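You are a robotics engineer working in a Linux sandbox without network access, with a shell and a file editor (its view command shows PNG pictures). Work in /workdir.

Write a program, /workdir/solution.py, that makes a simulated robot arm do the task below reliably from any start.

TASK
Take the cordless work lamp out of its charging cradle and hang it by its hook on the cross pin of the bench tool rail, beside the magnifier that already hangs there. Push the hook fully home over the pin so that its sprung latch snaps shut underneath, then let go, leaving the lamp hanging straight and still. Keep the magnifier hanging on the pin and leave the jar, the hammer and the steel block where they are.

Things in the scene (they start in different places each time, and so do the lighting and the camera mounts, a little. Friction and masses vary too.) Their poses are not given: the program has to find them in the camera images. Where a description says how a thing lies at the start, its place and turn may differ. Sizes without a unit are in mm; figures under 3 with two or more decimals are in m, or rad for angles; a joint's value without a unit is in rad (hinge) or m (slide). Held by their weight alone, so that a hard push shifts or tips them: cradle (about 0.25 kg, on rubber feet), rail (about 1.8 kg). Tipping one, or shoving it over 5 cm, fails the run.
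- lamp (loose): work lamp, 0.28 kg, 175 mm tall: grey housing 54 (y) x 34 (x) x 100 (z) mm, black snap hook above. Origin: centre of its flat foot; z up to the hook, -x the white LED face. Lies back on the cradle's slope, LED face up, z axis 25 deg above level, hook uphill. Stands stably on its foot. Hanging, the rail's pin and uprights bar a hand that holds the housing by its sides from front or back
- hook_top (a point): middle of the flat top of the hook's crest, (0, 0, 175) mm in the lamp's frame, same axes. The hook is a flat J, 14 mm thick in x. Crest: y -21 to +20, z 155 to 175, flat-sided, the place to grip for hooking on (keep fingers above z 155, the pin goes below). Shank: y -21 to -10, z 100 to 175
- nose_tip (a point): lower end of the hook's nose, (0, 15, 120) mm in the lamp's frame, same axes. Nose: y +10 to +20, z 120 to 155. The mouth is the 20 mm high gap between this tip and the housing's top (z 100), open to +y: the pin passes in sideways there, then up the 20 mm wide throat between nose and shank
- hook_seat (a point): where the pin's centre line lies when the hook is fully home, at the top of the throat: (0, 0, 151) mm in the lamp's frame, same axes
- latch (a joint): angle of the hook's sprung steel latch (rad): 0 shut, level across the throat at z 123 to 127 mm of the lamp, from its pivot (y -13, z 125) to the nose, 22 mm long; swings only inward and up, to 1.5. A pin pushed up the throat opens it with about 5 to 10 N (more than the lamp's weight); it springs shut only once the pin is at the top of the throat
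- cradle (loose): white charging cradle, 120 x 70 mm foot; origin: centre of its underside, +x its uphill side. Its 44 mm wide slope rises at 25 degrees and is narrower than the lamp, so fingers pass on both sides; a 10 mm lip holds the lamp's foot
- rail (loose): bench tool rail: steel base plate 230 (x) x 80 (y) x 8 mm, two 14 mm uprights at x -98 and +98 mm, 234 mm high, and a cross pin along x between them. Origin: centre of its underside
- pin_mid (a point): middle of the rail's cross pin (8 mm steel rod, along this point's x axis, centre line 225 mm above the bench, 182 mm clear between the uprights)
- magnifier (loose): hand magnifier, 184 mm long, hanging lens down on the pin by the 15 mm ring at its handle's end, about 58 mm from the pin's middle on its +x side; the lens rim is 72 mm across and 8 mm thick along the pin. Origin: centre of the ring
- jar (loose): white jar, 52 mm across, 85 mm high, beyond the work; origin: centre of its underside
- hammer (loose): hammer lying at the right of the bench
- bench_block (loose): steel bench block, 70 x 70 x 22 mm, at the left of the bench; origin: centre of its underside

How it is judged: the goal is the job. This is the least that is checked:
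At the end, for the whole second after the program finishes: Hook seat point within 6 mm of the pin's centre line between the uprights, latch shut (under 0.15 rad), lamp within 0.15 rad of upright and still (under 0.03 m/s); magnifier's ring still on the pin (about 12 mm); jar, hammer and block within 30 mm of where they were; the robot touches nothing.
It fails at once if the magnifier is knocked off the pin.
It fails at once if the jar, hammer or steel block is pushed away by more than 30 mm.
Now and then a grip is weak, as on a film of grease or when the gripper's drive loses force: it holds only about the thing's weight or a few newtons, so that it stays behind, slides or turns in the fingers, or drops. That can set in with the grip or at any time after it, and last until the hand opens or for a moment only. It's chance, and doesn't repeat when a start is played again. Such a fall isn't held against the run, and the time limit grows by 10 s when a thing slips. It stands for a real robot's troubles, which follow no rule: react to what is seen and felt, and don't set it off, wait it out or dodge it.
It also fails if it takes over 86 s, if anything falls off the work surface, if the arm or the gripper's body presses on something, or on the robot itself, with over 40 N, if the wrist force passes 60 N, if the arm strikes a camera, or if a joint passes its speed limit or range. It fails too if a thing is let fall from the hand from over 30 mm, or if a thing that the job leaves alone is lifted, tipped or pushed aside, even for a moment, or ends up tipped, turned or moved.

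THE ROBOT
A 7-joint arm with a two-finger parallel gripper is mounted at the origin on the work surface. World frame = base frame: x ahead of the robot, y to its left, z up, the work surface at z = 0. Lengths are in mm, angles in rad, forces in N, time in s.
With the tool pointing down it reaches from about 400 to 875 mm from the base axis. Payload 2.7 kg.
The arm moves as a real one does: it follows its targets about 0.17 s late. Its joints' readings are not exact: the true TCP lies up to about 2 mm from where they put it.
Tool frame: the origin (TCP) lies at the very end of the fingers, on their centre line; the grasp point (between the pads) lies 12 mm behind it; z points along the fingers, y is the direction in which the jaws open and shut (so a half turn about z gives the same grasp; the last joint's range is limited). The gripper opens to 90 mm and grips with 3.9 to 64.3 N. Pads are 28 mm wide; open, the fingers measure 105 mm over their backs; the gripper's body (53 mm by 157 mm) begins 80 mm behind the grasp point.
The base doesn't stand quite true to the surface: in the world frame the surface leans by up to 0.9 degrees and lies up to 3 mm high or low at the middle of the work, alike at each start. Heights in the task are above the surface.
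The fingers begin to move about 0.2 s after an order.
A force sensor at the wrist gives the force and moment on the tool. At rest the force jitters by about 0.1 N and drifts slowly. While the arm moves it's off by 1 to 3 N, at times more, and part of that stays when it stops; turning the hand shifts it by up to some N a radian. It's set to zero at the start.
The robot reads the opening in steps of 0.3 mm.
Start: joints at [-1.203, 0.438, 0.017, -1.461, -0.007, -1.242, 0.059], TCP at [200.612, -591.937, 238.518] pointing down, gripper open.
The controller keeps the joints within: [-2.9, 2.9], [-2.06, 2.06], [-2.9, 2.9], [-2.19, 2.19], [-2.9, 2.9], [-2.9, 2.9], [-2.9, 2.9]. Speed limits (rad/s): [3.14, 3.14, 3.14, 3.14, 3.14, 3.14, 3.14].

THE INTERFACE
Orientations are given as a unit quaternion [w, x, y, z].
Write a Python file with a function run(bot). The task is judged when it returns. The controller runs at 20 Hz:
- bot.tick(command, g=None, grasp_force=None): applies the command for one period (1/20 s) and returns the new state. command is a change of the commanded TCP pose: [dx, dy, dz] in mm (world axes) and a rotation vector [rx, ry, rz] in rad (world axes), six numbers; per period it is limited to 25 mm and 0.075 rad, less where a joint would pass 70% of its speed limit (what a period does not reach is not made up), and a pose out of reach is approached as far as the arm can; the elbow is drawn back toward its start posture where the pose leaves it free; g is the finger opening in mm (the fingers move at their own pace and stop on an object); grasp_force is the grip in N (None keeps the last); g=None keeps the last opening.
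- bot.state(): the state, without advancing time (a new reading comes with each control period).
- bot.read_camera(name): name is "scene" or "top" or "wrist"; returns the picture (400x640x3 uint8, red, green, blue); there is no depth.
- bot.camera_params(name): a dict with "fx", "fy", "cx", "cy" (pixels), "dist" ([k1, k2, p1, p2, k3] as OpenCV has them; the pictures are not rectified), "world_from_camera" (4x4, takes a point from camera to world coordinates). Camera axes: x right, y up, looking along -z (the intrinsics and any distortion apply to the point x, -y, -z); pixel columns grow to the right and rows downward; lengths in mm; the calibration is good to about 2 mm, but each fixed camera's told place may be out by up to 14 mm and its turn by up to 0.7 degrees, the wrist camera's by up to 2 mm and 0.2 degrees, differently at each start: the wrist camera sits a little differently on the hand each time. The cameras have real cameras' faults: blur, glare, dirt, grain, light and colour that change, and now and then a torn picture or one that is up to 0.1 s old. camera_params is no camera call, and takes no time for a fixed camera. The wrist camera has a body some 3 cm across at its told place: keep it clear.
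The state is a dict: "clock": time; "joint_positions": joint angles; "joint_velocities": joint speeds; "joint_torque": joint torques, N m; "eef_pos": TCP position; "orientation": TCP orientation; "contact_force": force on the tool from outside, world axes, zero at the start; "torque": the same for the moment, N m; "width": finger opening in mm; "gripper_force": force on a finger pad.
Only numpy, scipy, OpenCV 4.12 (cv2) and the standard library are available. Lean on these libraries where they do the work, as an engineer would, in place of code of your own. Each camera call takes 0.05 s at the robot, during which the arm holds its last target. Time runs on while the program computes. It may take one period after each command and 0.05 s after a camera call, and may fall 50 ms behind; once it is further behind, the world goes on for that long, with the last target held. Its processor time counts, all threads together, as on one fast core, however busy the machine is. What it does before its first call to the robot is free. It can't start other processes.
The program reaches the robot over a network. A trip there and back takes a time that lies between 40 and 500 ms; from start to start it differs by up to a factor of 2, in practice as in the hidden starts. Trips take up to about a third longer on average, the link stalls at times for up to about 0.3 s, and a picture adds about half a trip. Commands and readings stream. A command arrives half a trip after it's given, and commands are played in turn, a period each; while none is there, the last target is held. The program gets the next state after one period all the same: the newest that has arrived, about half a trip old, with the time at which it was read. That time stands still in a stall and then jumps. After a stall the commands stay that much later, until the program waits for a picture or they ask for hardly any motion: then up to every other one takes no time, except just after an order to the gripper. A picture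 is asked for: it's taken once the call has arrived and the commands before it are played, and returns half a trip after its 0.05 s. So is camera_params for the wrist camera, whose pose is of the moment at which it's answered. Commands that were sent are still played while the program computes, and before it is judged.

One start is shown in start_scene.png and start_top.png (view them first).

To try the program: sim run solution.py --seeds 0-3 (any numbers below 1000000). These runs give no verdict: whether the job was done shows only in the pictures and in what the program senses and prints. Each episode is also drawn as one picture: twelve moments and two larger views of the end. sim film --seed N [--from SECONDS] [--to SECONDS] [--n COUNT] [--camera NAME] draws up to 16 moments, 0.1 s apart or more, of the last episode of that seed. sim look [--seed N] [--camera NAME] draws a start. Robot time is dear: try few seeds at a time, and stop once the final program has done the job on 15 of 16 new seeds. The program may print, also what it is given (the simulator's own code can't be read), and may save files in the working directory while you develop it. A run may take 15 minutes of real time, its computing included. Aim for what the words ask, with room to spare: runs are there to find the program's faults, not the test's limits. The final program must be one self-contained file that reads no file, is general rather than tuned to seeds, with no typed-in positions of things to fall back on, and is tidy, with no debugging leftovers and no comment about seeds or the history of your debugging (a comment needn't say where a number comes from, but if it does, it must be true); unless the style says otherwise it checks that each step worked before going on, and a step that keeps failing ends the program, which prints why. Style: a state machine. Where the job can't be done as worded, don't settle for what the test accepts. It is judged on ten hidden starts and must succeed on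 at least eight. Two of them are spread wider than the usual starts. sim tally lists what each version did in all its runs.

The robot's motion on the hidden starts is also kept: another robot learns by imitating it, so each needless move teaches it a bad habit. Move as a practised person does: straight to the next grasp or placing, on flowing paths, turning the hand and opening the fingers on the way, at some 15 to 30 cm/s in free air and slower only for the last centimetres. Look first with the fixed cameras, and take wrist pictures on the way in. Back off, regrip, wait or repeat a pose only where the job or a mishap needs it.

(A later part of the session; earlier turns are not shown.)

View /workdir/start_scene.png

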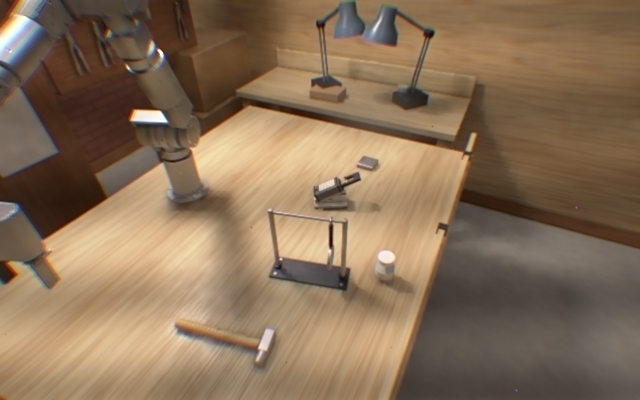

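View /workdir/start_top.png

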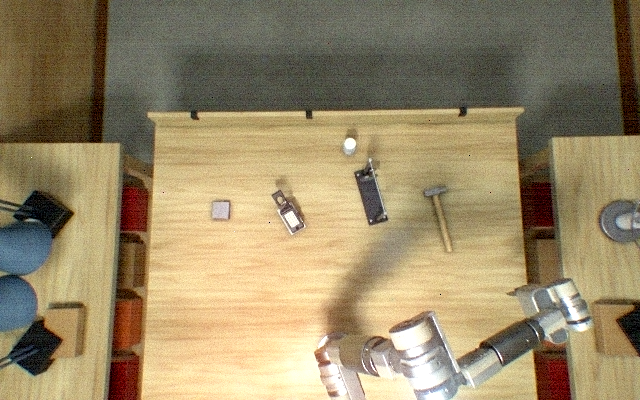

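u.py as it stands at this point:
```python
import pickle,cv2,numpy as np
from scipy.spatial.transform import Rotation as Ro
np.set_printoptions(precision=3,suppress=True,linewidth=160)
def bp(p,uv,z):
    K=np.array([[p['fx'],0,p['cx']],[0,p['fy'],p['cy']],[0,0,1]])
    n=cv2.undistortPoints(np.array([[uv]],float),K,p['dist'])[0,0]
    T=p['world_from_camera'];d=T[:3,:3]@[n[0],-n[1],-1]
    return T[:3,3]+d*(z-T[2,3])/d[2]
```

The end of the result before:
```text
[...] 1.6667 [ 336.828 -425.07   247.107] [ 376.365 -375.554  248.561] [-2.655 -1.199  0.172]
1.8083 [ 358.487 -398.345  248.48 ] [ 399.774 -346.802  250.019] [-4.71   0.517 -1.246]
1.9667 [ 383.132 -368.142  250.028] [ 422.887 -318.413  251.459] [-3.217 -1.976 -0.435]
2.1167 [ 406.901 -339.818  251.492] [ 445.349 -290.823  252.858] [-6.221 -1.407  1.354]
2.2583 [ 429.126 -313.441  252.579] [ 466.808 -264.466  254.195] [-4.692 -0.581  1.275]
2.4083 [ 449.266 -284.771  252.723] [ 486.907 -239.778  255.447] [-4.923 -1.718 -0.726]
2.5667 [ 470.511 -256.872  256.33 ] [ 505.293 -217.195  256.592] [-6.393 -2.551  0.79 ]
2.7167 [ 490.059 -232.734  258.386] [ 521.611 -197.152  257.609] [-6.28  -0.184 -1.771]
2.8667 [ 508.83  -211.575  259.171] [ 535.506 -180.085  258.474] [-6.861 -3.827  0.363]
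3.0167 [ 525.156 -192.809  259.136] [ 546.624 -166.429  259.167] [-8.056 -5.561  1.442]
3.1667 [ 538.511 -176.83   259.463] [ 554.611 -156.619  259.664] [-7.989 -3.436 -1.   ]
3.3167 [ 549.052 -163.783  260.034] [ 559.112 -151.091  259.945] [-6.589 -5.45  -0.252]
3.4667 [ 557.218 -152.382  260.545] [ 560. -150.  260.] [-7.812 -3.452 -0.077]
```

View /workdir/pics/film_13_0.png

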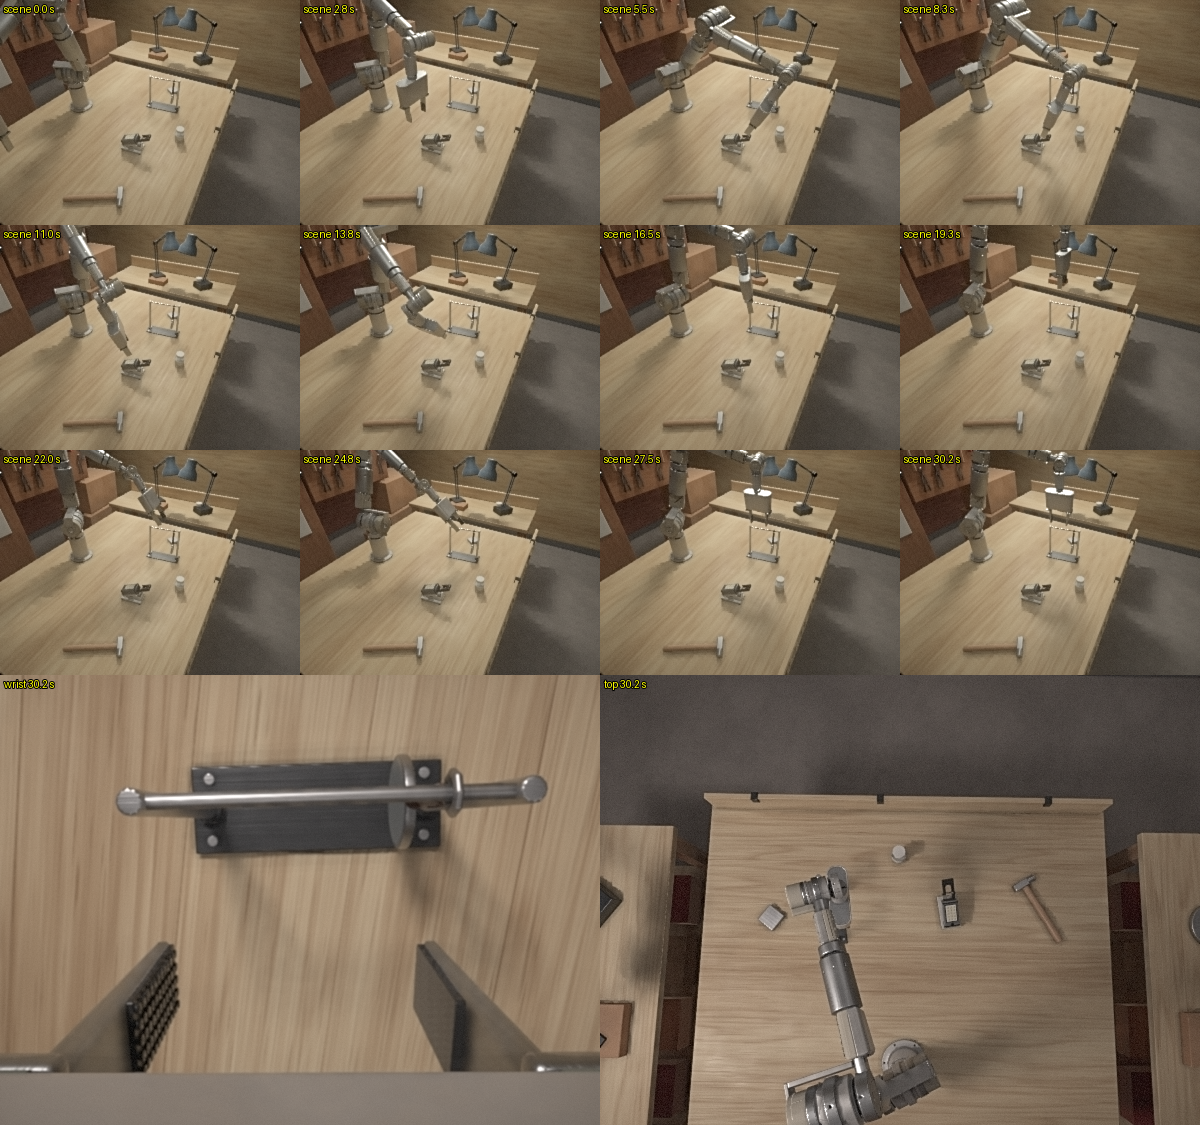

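```bash
cd /workdir; python3 - <<'E'
from u import *
log,pics=pickle.load(open('d/ex1.pkl','rb'))
z=lambda i,x,y:cv2.resize(pics[i][0][y:y+290,x:x+160,::-1],None,fx=3.2,fy=3.2,interpolation=cv2.INTER_CUBIC)
a=np.hstack([z(3,235,70),z(1,230,60),z(2,230,60)])
cv2.imwrite('a.png',(255*(a/255.)**.7).astype('u1'))
D=[pickle.load(open(f'd/cap_{i}.pkl','rb')) for i in range(12)]
def fg(im):
    sm=cv2.resize(im,None,fx=.25,fy=.25,interpolation=cv2.INTER_AREA)
    bg=cv2.resize(cv2.medianBlur(sm,21),im.shape[1::-1])
    d=np.log(cv2.GaussianBlur(im.astype('f4'),(0,0),.8)+8)-np.log(bg.astype('f4')+8)
    dark=-d.mean(2); blue=d[...,2]-d[...,0]
    sat=np.log(bg[...,0]+8.)-np.log(bg[...,2]+8.)
    return np.clip(np.dstack([dark/1.,blue/np.maximum(sat,.2),0*dark]),0,1)
T=[cv2.resize(fg(d['top'][0])[100:300,170:490],None,fx=1.2,fy=1.2) for d in D]
T+=[cv2.resize(fg(d['scene'][0])[130:330,180:500],None,fx=1.2,fy=1.2) for d in D]
cv2.imwrite('b.png',255*np.vstack([np.hstack(T[i:i+4]) for i in range(0,24,4)])[...,::-1])
E
```

View /workdir/a.png

View /workdir/b.png

```text
[ WARN:0@5.029] global loadsave.cpp:1063 imwrite_ Unsupported depth image for selected encoder is fallbacked to CV_8U.
```

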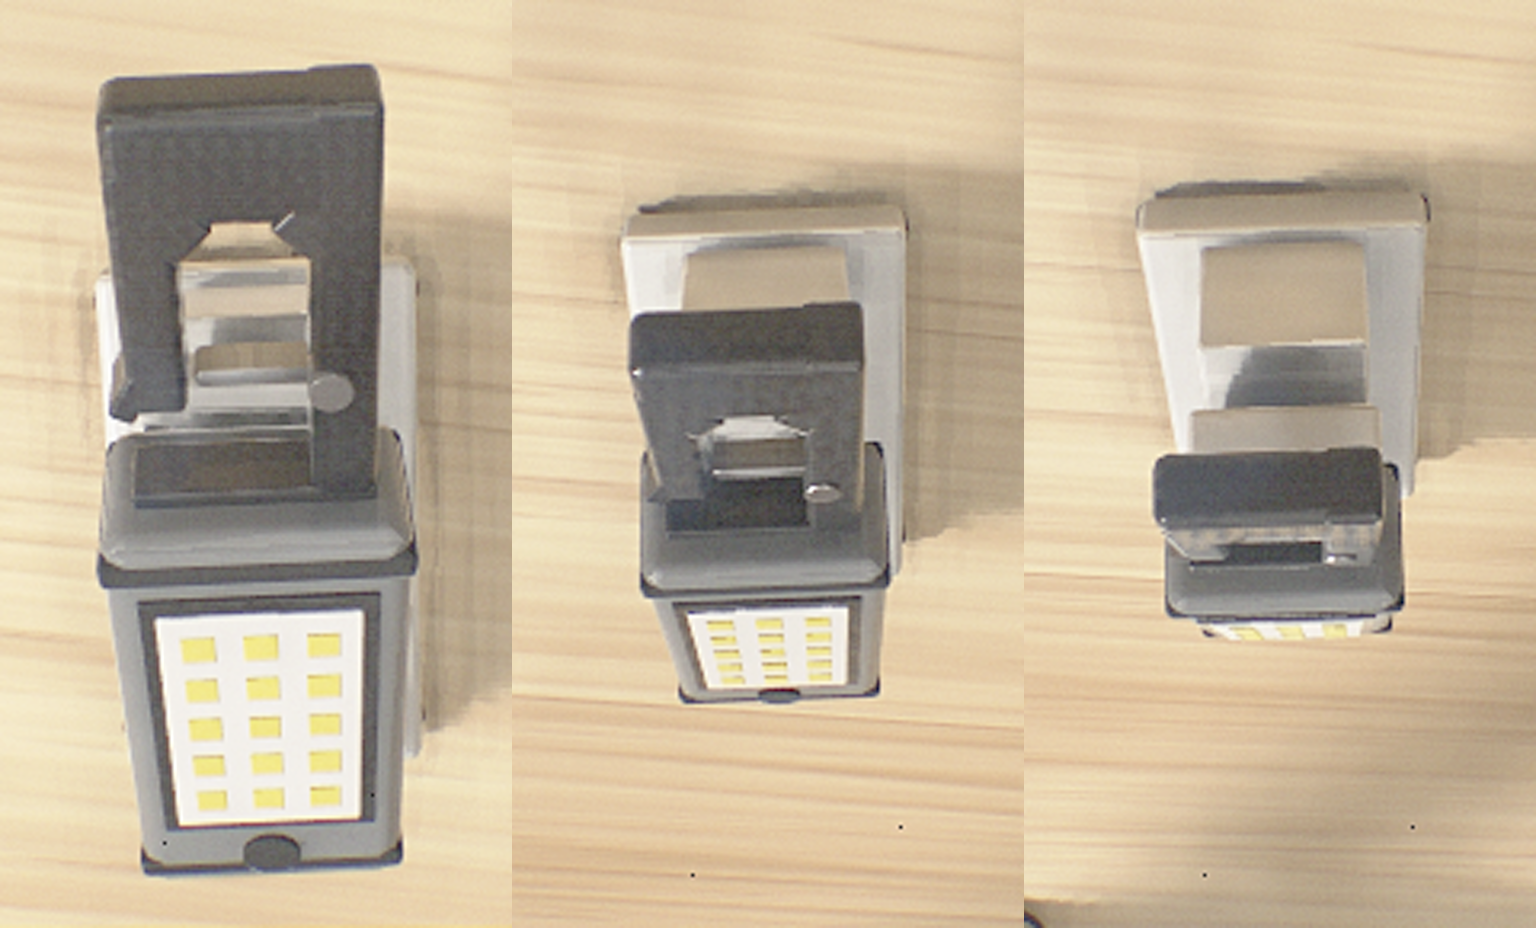

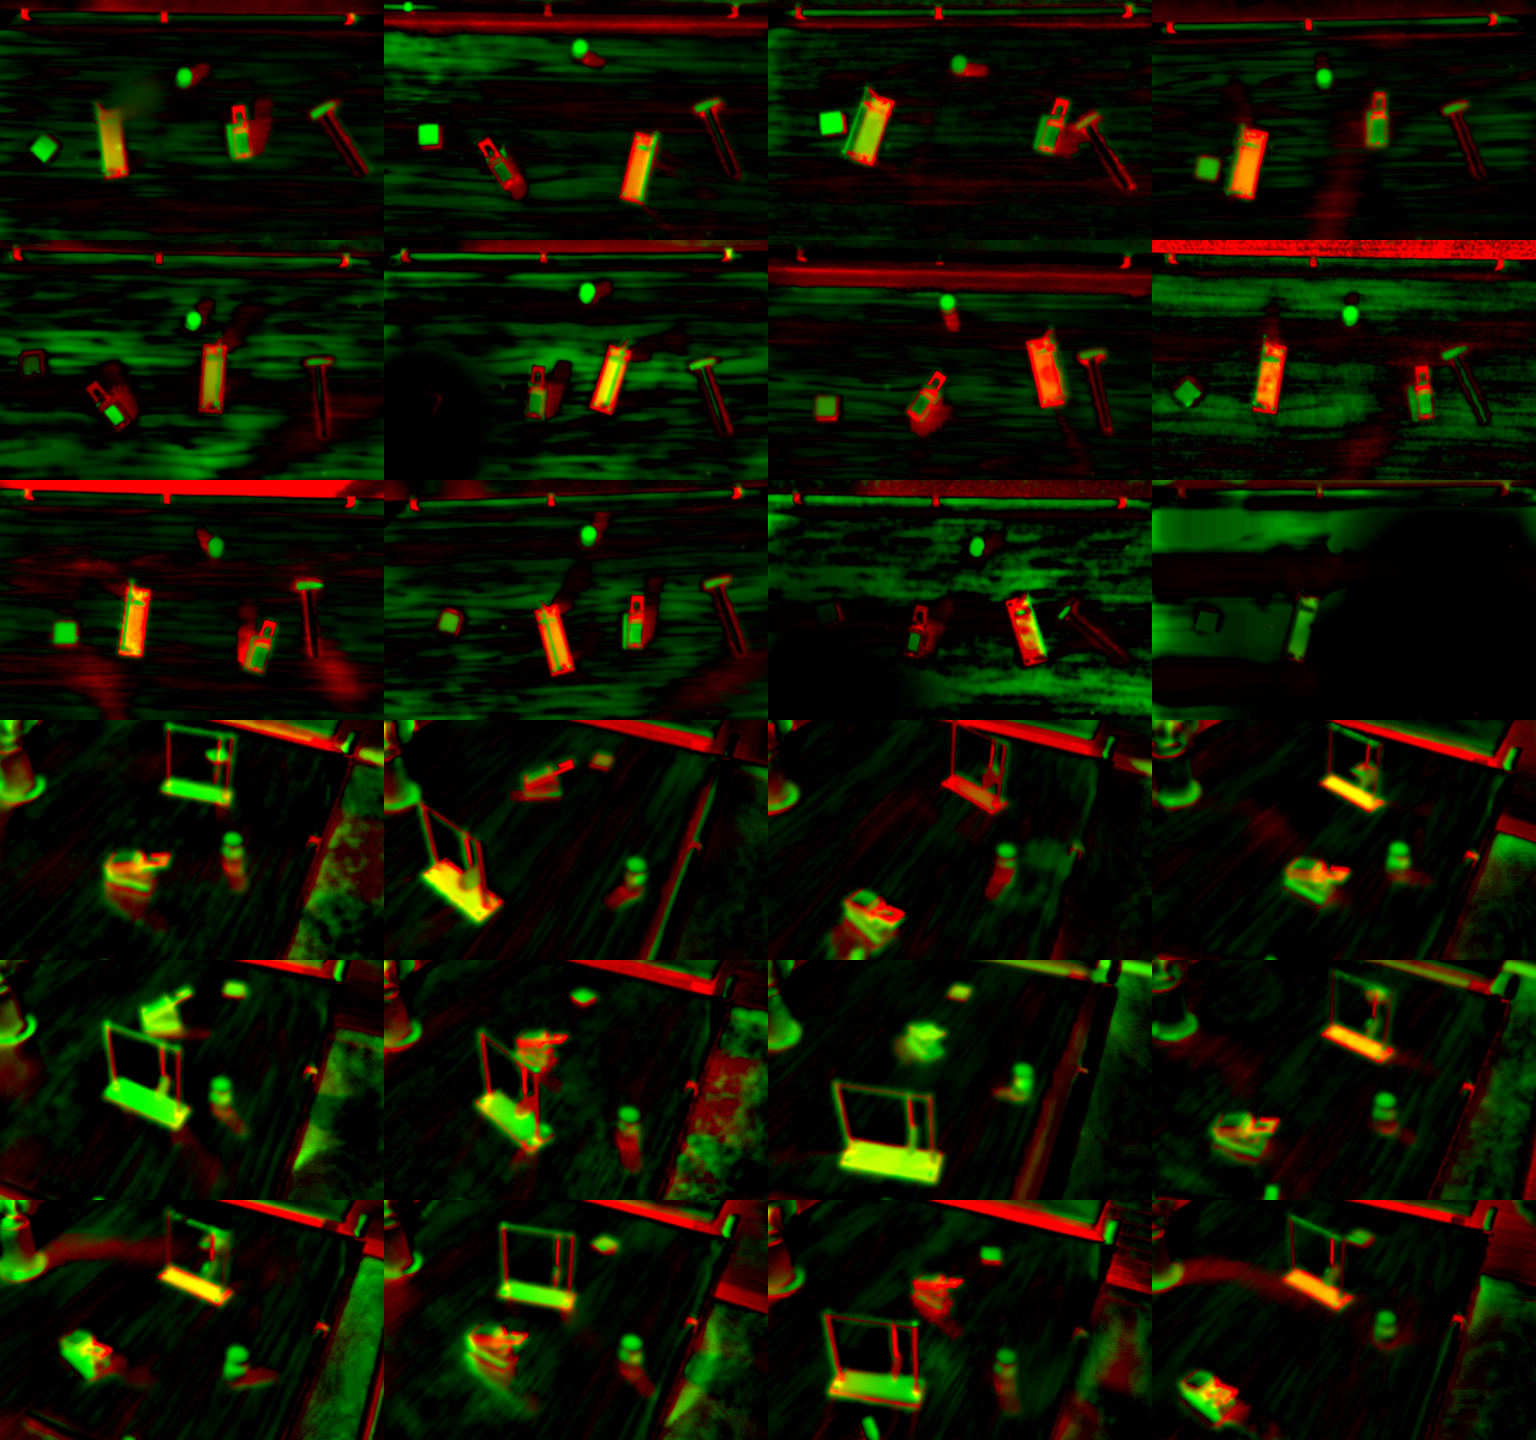

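```bash
cd /workdir; mkdir -p src; cat > src/a_head.py <<'E'
"""Hang the work lamp on the tool rail.

The lamp is taken by its housing and stood on the bench beside the rail. It is then
taken by the crest of its hook, hooked over the pin and pushed home. Things are found
by matching the outlines of box models to the pictures: roughly with the fixed cameras,
exactly with the wrist camera. Lengths are in mm, angles in rad, poses are 4x4 matrices.
"""
import itertools
from collections import namedtuple

import cv2
import numpy as np
from numpy.lib.stride_tricks import sliding_window_view
from scipy import ndimage
from scipy.spatial.transform import Rotation, Slerp

cv2.setNumThreads(1)
rad = np.radians
UP = np.array([0.0, 0.0, 1.0])


# ---------------------------------------------------------------- poses

def shift(x=0.0, y=0.0, z=0.0):
    T = np.eye(4)
    T[:3, 3] = x, y, z
    return T


def turn(x=0.0, y=0.0, z=0.0):
    """The pose turned by a rotation vector."""
    T = np.eye(4)
    T[:3, :3] = cv2.Rodrigues(np.array([x, y, z], float))[0]
    return T


def on_bench(x, y, yaw, z=0.0):
    return shift(x, y, z) @ turn(z=yaw)


def inverse(T):
    return np.linalg.inv(T)


def apply(T, points):
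    return np.asarray(points, float) @ T[:3, :3].T + T[:3, 3]


def rotation_between(A, B):
    """Rotation vector, in world axes, that turns pose A to pose B."""
    return Rotation.from_matrix(B[:3, :3] @ A[:3, :3].T).as_rotvec()


def angle_between(A, B):
    return np.arccos(np.clip((np.sum(A[:3, :3] * B[:3, :3]) - 1) / 2, -1, 1))


def heading(vector):
    return np.arctan2(vector[1], vector[0])


def wrap(angle):
    return (angle + np.pi) % (2 * np.pi) - np.pi


def lean(T):
    """Angle of a pose's z axis from the vertical."""
    return np.arccos(np.clip(T[2, 2], -1, 1))


def unit(v):
    return v / (np.linalg.norm(v, axis=-1, keepdims=True) + 1e-9)


E
cat > src/b_vision.py <<'E'
# ---------------------------------------------------------------- models of the things

BLACK, GREY, WOOD, WHITE, SHINY = 0.0, 1.0, 2.0, 3.0, np.nan
Part = namedtuple("Part", "x y z radius tone")      # a box with rounded edges
Outline = namedtuple("Outline", "points pixels normals polarity")


class Model:
    """A rigid thing made of boxes, with sample points along their edges."""

    def __init__(self, parts, spacing):
        self.low = np.array([[p.x[0], p.y[0], p.z[0]] for p in parts], float)
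        self.high = np.array([[p.x[1], p.y[1], p.z[1]] for p in parts], float)
        self.radius = np.array([p.radius for p in parts], float)
        self.tone = np.array([p.tone for p in parts])
        self.centre = (self.low.min(0) + self.high.max(0)) / 2
        eye, rows = np.eye(3), []
        for i, r in enumerate(self.radius):
            middle = (self.low[i] + self.high[i]) / 2
            half = np.maximum((self.high[i] - self.low[i]) / 2 - r, 0)
            for a, sb, sc in itertools.product(range(3), (-1, 1), (-1, 1)):
                faces = sb * eye[(a + 1) % 3], sc * eye[(a + 2) % 3]
                n = int(2 * half[a] / spacing + 0.4)
                for u in (2 * np.arange(n) + 1) / max(n, 1) - 1:
                    point = middle + half * (u * eye[a] + faces[0] + faces[1])
                    rows.append((point, eye[a], *faces, i))
        self.point, self.along, self.face1, self.face2, self.part = map(np.array, zip(*rows))

    def outline(self, view, pose):
        """The visible edge points. Polarity is +1 where the outside is lighter, 0 if unknown."""
        eye = apply(inverse(pose), view.pose[:3, 3])
        sight = eye - self.point
        rim = (sight * self.face1).sum(1) * (sight * self.face2).sum(1) < 0
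        part = self.part[rim]
        out = unit(np.cross(self.along[rim], sight[rim]))
        out *= np.sign((out * (self.face1 + self.face2)[rim]).sum(1))[:, None]
        points = self.point[rim] + out * self.radius[part, None]

        inset = 0.3 * self.radius[:, None]
        depth = ray_depths(eye, points + 1.2 * out, self.low + inset, self.high - inset)
        depth[np.arange(len(part)), part] = np.inf
        nearest = depth.min(1)
        behind = np.where(np.isfinite(nearest), self.tone[depth.argmin(1)], WOOD)
        contrast = behind - self.tone[part]
        keep = (nearest > 0.995) & (contrast != 0)

        along = self.along[rim][keep] @ pose[:3, :3].T
        out = out[keep] @ pose[:3, :3].T
        points = apply(pose, points[keep])
        pixels, ahead, outside = view.project(np.stack([points, points + along, points + out]))
        normals = unit(ahead - pixels)[:, ::-1] * [1, -1]
        normals *= np.sign((normals * (outside - pixels)).sum(1))[:, None]
        seen = view.sees(points, pixels)
        polarity = np.nan_to_num(np.sign(contrast[keep]))
        return Outline(points[seen], pixels[seen], normals[seen], polarity[seen])


def ray_depths(eye, targets, low, high):
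    """Where the rays from the eye enter the boxes: 1 is at the target, inf a miss."""
    scale = 1 / (targets - eye + 1e-9).T[:, :, None]
    a, b = (low - eye).T[:, None] * scale, (high - eye).T[:, None] * scale
    enter, leave = np.minimum(a, b).max(0), np.maximum(a, b).min(0)
    return np.where((enter < leave) & (leave > 0), enter, np.inf)


HOUSING = [Part((-17, 17), (-27, 27), (0, 100), 3, GREY),
           Part((-18.5, -17), (-18, 18), (20, 80), 0, WHITE)]
TRIM = [Part((-18, -17), (-21, 21), (17, 83), 0, BLACK),
        Part((-17.5, 17.5), (-27.5, 27.5), (88, 94), 1, BLACK),
        Part((-17.5, 17.5), (-27.5, 27.5), (0, 5), 1, BLACK)]
HOOK = [Part((-7, 7), (-21, 20), (155, 175), 1.5, BLACK),
        Part((-7, 7), (-21, -10), (100, 156), 1, BLACK),
        Part((-7, 7), (10, 20), (120, 156), 1, BLACK)]
RAIL_PARTS = [Part((-115, 115), (-40, 40), (0, 8), 1, BLACK),
              Part((-105, -91), (-7, 7), (8, 236), 7, SHINY),
              Part((91, 105), (-7, 7), (8, 236), 7, SHINY),
              Part((-95, 95), (-4, 4), (221, 229), 4, SHINY)]
LAMP, ROUGH_LAMP = Model(HOUSING + TRIM + HOOK, 3.5), Model(HOUSING + HOOK, 9)
RAIL, ROUGH_RAIL = Model(RAIL_PARTS, 6), Model(RAIL_PARTS, 18)


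# ---------------------------------------------------------------- vision

class View:
    """One picture, its camera, and the gradient of how much it looks like the light wood."""

    def __init__(self, image, params, pose=None):
        self.image = image
        self.params = params
        self.pose = np.array(params["world_from_camera"] if pose is None else pose, float)
        self.from_world = np.diag([1.0, -1.0, -1.0, 1.0]) @ inverse(self.pose)
        self.last_row = image.shape[0] - 4
        self.blockers = []      # (pose, low corners, high corners) of things in the way
        rgb = cv2.GaussianBlur(image.astype(np.float32), (0, 0), 0.9) + 8
        light = cv2.transform(rgb, np.full((1, 3), 1 / 3))
        level = cv2.blur(light, (13, 13))
        warmth = cv2.GaussianBlur(rgb[..., 0] - rgb[..., 2], (0, 0), 0.8)
        feature = light + 0.7 * warmth
        self.gx = cv2.Sobel(feature, cv2.CV_32F, 1, 0, scale=1 / 8) / level
        self.gy = cv2.Sobel(feature, cv2.CV_32F, 0, 1, scale=1 / 8) / level
        self.grain = 0.02 + 2 * float(np.median(np.hypot(self.gx[::5, ::5], self.gy[::5, ::5])))

    def project(self, points):
        c, p = apply(self.from_world, points), self.params
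        x, y = (c[..., i] / np.maximum(c[..., 2], 1.0) for i in (0, 1))
        k1, k2, p1, p2, k3 = p["dist"]
        r2 = np.minimum(x * x + y * y, 1.5)
        radial = 1 + r2 * (k1 + r2 * (k2 + r2 * k3))
        u = x * radial + 2 * p1 * x * y + p2 * (r2 + 2 * x * x)
        v = y * radial + 2 * p2 * x * y + p1 * (r2 + 2 * y * y)
        return np.stack([p["fx"] * u + p["cx"], p["fy"] * v + p["cy"]], -1)

    def sees(self, points, pixels):
        seen = np.all((pixels > 3) & (pixels < [self.image.shape[1] - 4, self.last_row]), 1)
        for pose, low, high in self.blockers:
            back = inverse(pose)
            depth = ray_depths(apply(back, self.pose[:3, 3]), apply(back, points), low, high)
            seen &= np.isinf(depth).all(1)
        return seen

    def mm_per_pixel(self, point):
        return apply(self.from_world, point)[2] / self.params["fx"]

    def edge_strength(self, gx, gy, outline):
        """Gradient across the outline, of the expected sign; one row per outline point."""
        nx, ny = outline.normals.T.astype(np.float32)[:, :, None]
        across = gx * nx + gy * ny
        unknown = outline.polarity == 0
        across[unknown] = np.abs(across[unknown])
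        across[outline.polarity < 0] *= -1
        return np.maximum(across - 0.6 * np.abs(gx * ny - gy * nx), 0)

    def profiles(self, outline, offsets):
        """Edge strength at these offsets, in pixels, along each outline point's normal."""
        at = outline.pixels[:, None] + outline.normals[:, None] * offsets[:, None]
        gx, gy = (cv2.remap(g, at.astype(np.float32), None, cv2.INTER_LINEAR) for g in (self.gx, self.gy))
        return self.edge_strength(gx, gy, outline)

    def strangeness(self):
        """How much darker or greyer than the wood round it each pixel is, from 0 to 1."""
        small = cv2.resize(self.image, None, fx=0.25, fy=0.25, interpolation=cv2.INTER_AREA)
        wood = cv2.resize(cv2.medianBlur(small, 21), self.image.shape[1::-1]).astype(np.float32)
        change = np.log((cv2.GaussianBlur(self.image.astype(np.float32), (0, 0), 1) + 8) / (wood + 8))
        return np.clip(-change.mean(2) + 1.5 * np.maximum(change[..., 2] - change[..., 0], 0) - 0.2, 0, 1)


def slide_match(view, model, poses, reach):
    """Slide each pose over the bench by up to `reach`; return its best (score, pose)."""
    centres = [apply(pose, model.centre) for pose in poses]
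    radius = int(np.clip(reach / view.mm_per_pixel(centres[0]), 2, 100))
    stride = 1 + radius // 14
    radius -= radius % stride
    windows = [sliding_window_view(np.pad(g, radius), (2 * radius + 1,) * 2)[:, :, ::stride, ::stride]
               for g in (view.gx, view.gy)]
    steps = np.arange(-radius, radius + 1, stride)
    moves = np.stack(np.meshgrid(steps, steps), -1).reshape(-1, 2)
    matches = []
    for pose, centre in zip(poses, centres):
        outline = model.outline(view, pose)
        if len(outline.pixels) < 12:
            matches.append((0.0, pose))
            continue
        u, v = np.rint(outline.pixels).astype(int).T
        strength = view.edge_strength(*(w[v, u].reshape(len(u), -1) for w in windows), outline)
        score = (strength / (strength + view.grain)).sum(0) / (len(u) + 8)
        here, *beside = view.project(centre + np.array([[0, 0, 0], [1, 0, 0], [0, 1, 0]]))
        slides = moves @ np.linalg.pinv(np.array(beside) - here)
        score[np.hypot(*slides.T) > 1.2 * reach] = 0
        best = score.argmax()
        matches.append((float(score[best]), shift(*slides[best]) @ pose))
    return matches


def fit_pose(view, model, guess, sigma, start=None, spans=(7, 5, 4, 3, 2, 2)):
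    """Fit all six freedoms to the picture's edges; return (share of edges found, pose).

    `sigma` is the uncertainty of `guess`: three shifts and three turns in world axes.
    """
    pose = guess if start is None else start
    prior = 1 / np.asarray(sigma, float) ** 2
    support = 0.0
    for span in spans:
        outline = model.outline(view, pose)
        if len(outline.pixels) < 20:
            return 0.0, pose
        offsets = np.arange(-span - 0.5, span + 0.6, 0.5)
        strength = view.profiles(outline, offsets)
        before, middle, after = strength[:, :-2], strength[:, 1:-1], strength[:, 2:]
        merit = middle / (middle + 2 * view.grain) * ((middle >= before) & (middle > after))
        rows, k = np.arange(len(merit)), (merit * np.exp(-0.5 * (offsets[1:-1] / span) ** 2)).argmax(1)
        a, b, c = before[rows, k], middle[rows, k], after[rows, k]
        error = offsets[k + 1] + np.clip(0.25 * (c - a) / (2 * b - a - c + 1e-9), -0.25, 0.25)
        weight = merit[rows, k]
        support = float(np.mean((weight > 0.2) & (np.abs(error) < 1.5)))

        centre = apply(pose, model.centre)
        moved = view.project(outline.points + np.eye(3)[:, None]) - outline.pixels
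        slope = (moved * outline.normals).sum(2).T
        J = np.hstack([slope, np.cross(outline.points - centre, slope)])
        drift = np.r_[centre - apply(guess, model.centre), rotation_between(guess, pose)]
        step = np.zeros(6)
        for scale in (span, span / 2, span / 3):
            w = 0.3 * weight / (1 + ((error - J @ step) / scale) ** 2) ** 2
            step = np.linalg.solve(J.T * w @ J + np.diag(prior), J.T @ (w * error) - prior * drift)
        pose = shift(*(centre + step[:3])) @ turn(*step[3:]) @ shift(*-centre) @ pose
    return support, pose


def spin(model, pose, angle, axis=UP):
    centre = apply(pose, model.centre)
    return shift(*centre) @ turn(*(angle * axis)) @ shift(*-centre) @ pose


def locate(view, rough, fine, guess, reach, spins, sigma):
    """Find a thing near its guessed pose in a wrist picture; return (support, pose)."""
    matches = slide_match(view, rough, [spin(rough, guess, a) for a in spins], reach)
    matches.sort(key=lambda m: -m[0])
    return max((fit_pose(view, fine, pose, sigma) for _, pose in matches[:2]), key=lambda f: f[0])


E
cat > dbg.py <<'E'
import sys; from u import *
def draw(view,items,crop=None,k=2,gam=0.8):
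    im=cv2.resize((255*(view.image[...,::-1]/255.)**gam).astype('u1'),None,fx=k,fy=k,interpolation=cv2.INTER_CUBIC)
    allp=[]
    for m,T in items:
        o=m.outline(view,T);allp.append(o.pixels)
        for p,s in zip(o.pixels,o.polarity):
            cv2.circle(im,tuple(np.rint(((p+.5)*k-.5)*4).astype(int)),4,{1:(0,255,0),0:(255,255,0),-1:(0,0,255)}[int(s)],-1,shift=2)
    if crop:
        P=np.vstack(allp); c=(P.min(0)+P.max(0))/2*k if len(P) else np.array([320,200])*k
        im=cv2.getRectSubPix(im,crop,tuple(map(float,np.rint(c))))
    return im
def tile(I,n):
    I=list(I)
    while len(I)%n: I.append(I[0]*0)
    return np.vstack([np.hstack(I[i:i+n]) for i in range(0,len(I),n)])
def desc(T): return np.r_[T[:3,3],Ro.from_matrix(T[:3,:3]).as_euler('ZYX',degrees=True)].round(1)
E
cat > t1.py <<'E'
from dbg import *
exec(open('src/a_head.py').read()+open('src/b_vision.py').read())
import time
log,pics=pickle.load(open('d/ex1.pkl','rb'))
I=[];J=[]
g=on_bench(487,-163,rad(7),30)@turn(y=rad(65))
for i in range(5):
    v=View(pics[i][0],pics[i][2]);v.last_row=338
    t=time.process_time();s,T=locate(v,ROUGH_LAMP,LAMP,g,40,rad([-10,-5,0,5,10]),[10,10,10,.1,.1,.1])
    print(s,desc(T@turn(y=-rad(65))),time.process_time()-t);I.append(draw(v,[(LAMP,T)],(500,800),3))
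    if i==3:
        # rectified front
        for nm,x in (('f',-18.3),):
            yy,zz=np.meshgrid(np.arange(40,-40,-.2),np.arange(180,-10,-.2))
            px=v.project(apply(T,np.stack([yy*0+x,yy,zz],-1))).astype('f4')
            r=cv2.remap(v.image[...,::-1],px,None,cv2.INTER_CUBIC)
            r=(255*(r/255.)**.7).astype('u1')
            r[::50,::5]=(0,0,255);r[::5,::50]=(0,0,255);cv2.imwrite('r.png',r)
cv2.imwrite('a.png',tile(I,3))
g=on_bench(527,268,rad(8))
for i in range(6,11):
    v=View(pics[i][0],pics[i][2]);v.last_row=338
    s,T=locate(v,ROUGH_RAIL,RAIL,g,40,rad([-10,-5,0,5,10]),[10,10,4,.015,.015,.1])
    print(s,desc(T),apply(T,[0,0,225]));J.append(draw(v,[(RAIL,T)],(750,600),2))
cv2.imwrite('b.png',tile(J,2))
E
python3 t1.py
```

View /workdir/a.png

View /workdir/b.png

View /workdir/r.png

```text
0.8674033149171271 [ 483.5 -162.2   36.2    9.1   -0.5    0.4] 0.03598367300000005
0.7692307692307693 [ 480.6 -161.8   36.7    8.8   -0.7    0.3] 0.03496323499999998
0.48109965635738833 [ 476.5 -167.4   30.    15.3   -1.7    2.8] 0.03813808499999993
0.8159509202453987 [ 483.4 -163.6   37.4    9.1   -0.9    0.6] 0.03705793199999996
0.7163323782234957 [ 482.3 -165.3   37.6    9.     1.9    0. ] 0.03622789100000001
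0.8795986622073578 [523.5 272.6   1.5   9.2   0.1   1. ] [524.675 268.996 226.516]
0.7530120481927711 [522.4 272.1   2.1   9.6   0.2   0.2] [523.51  271.599 227.138]
0.6928571428571428 [527.5 271.3   0.2  11.    0.1   0.4] [528.187 269.973 225.155]
0.5448275862068965 [524.7 270.1  -0.6  12.2   0.2   0.4] [525.757 268.823 224.43 ]
0.7748091603053435 [517.6 269.3   2.    9.4   0.1   0.5] [518.096 267.565 226.97 ]
```

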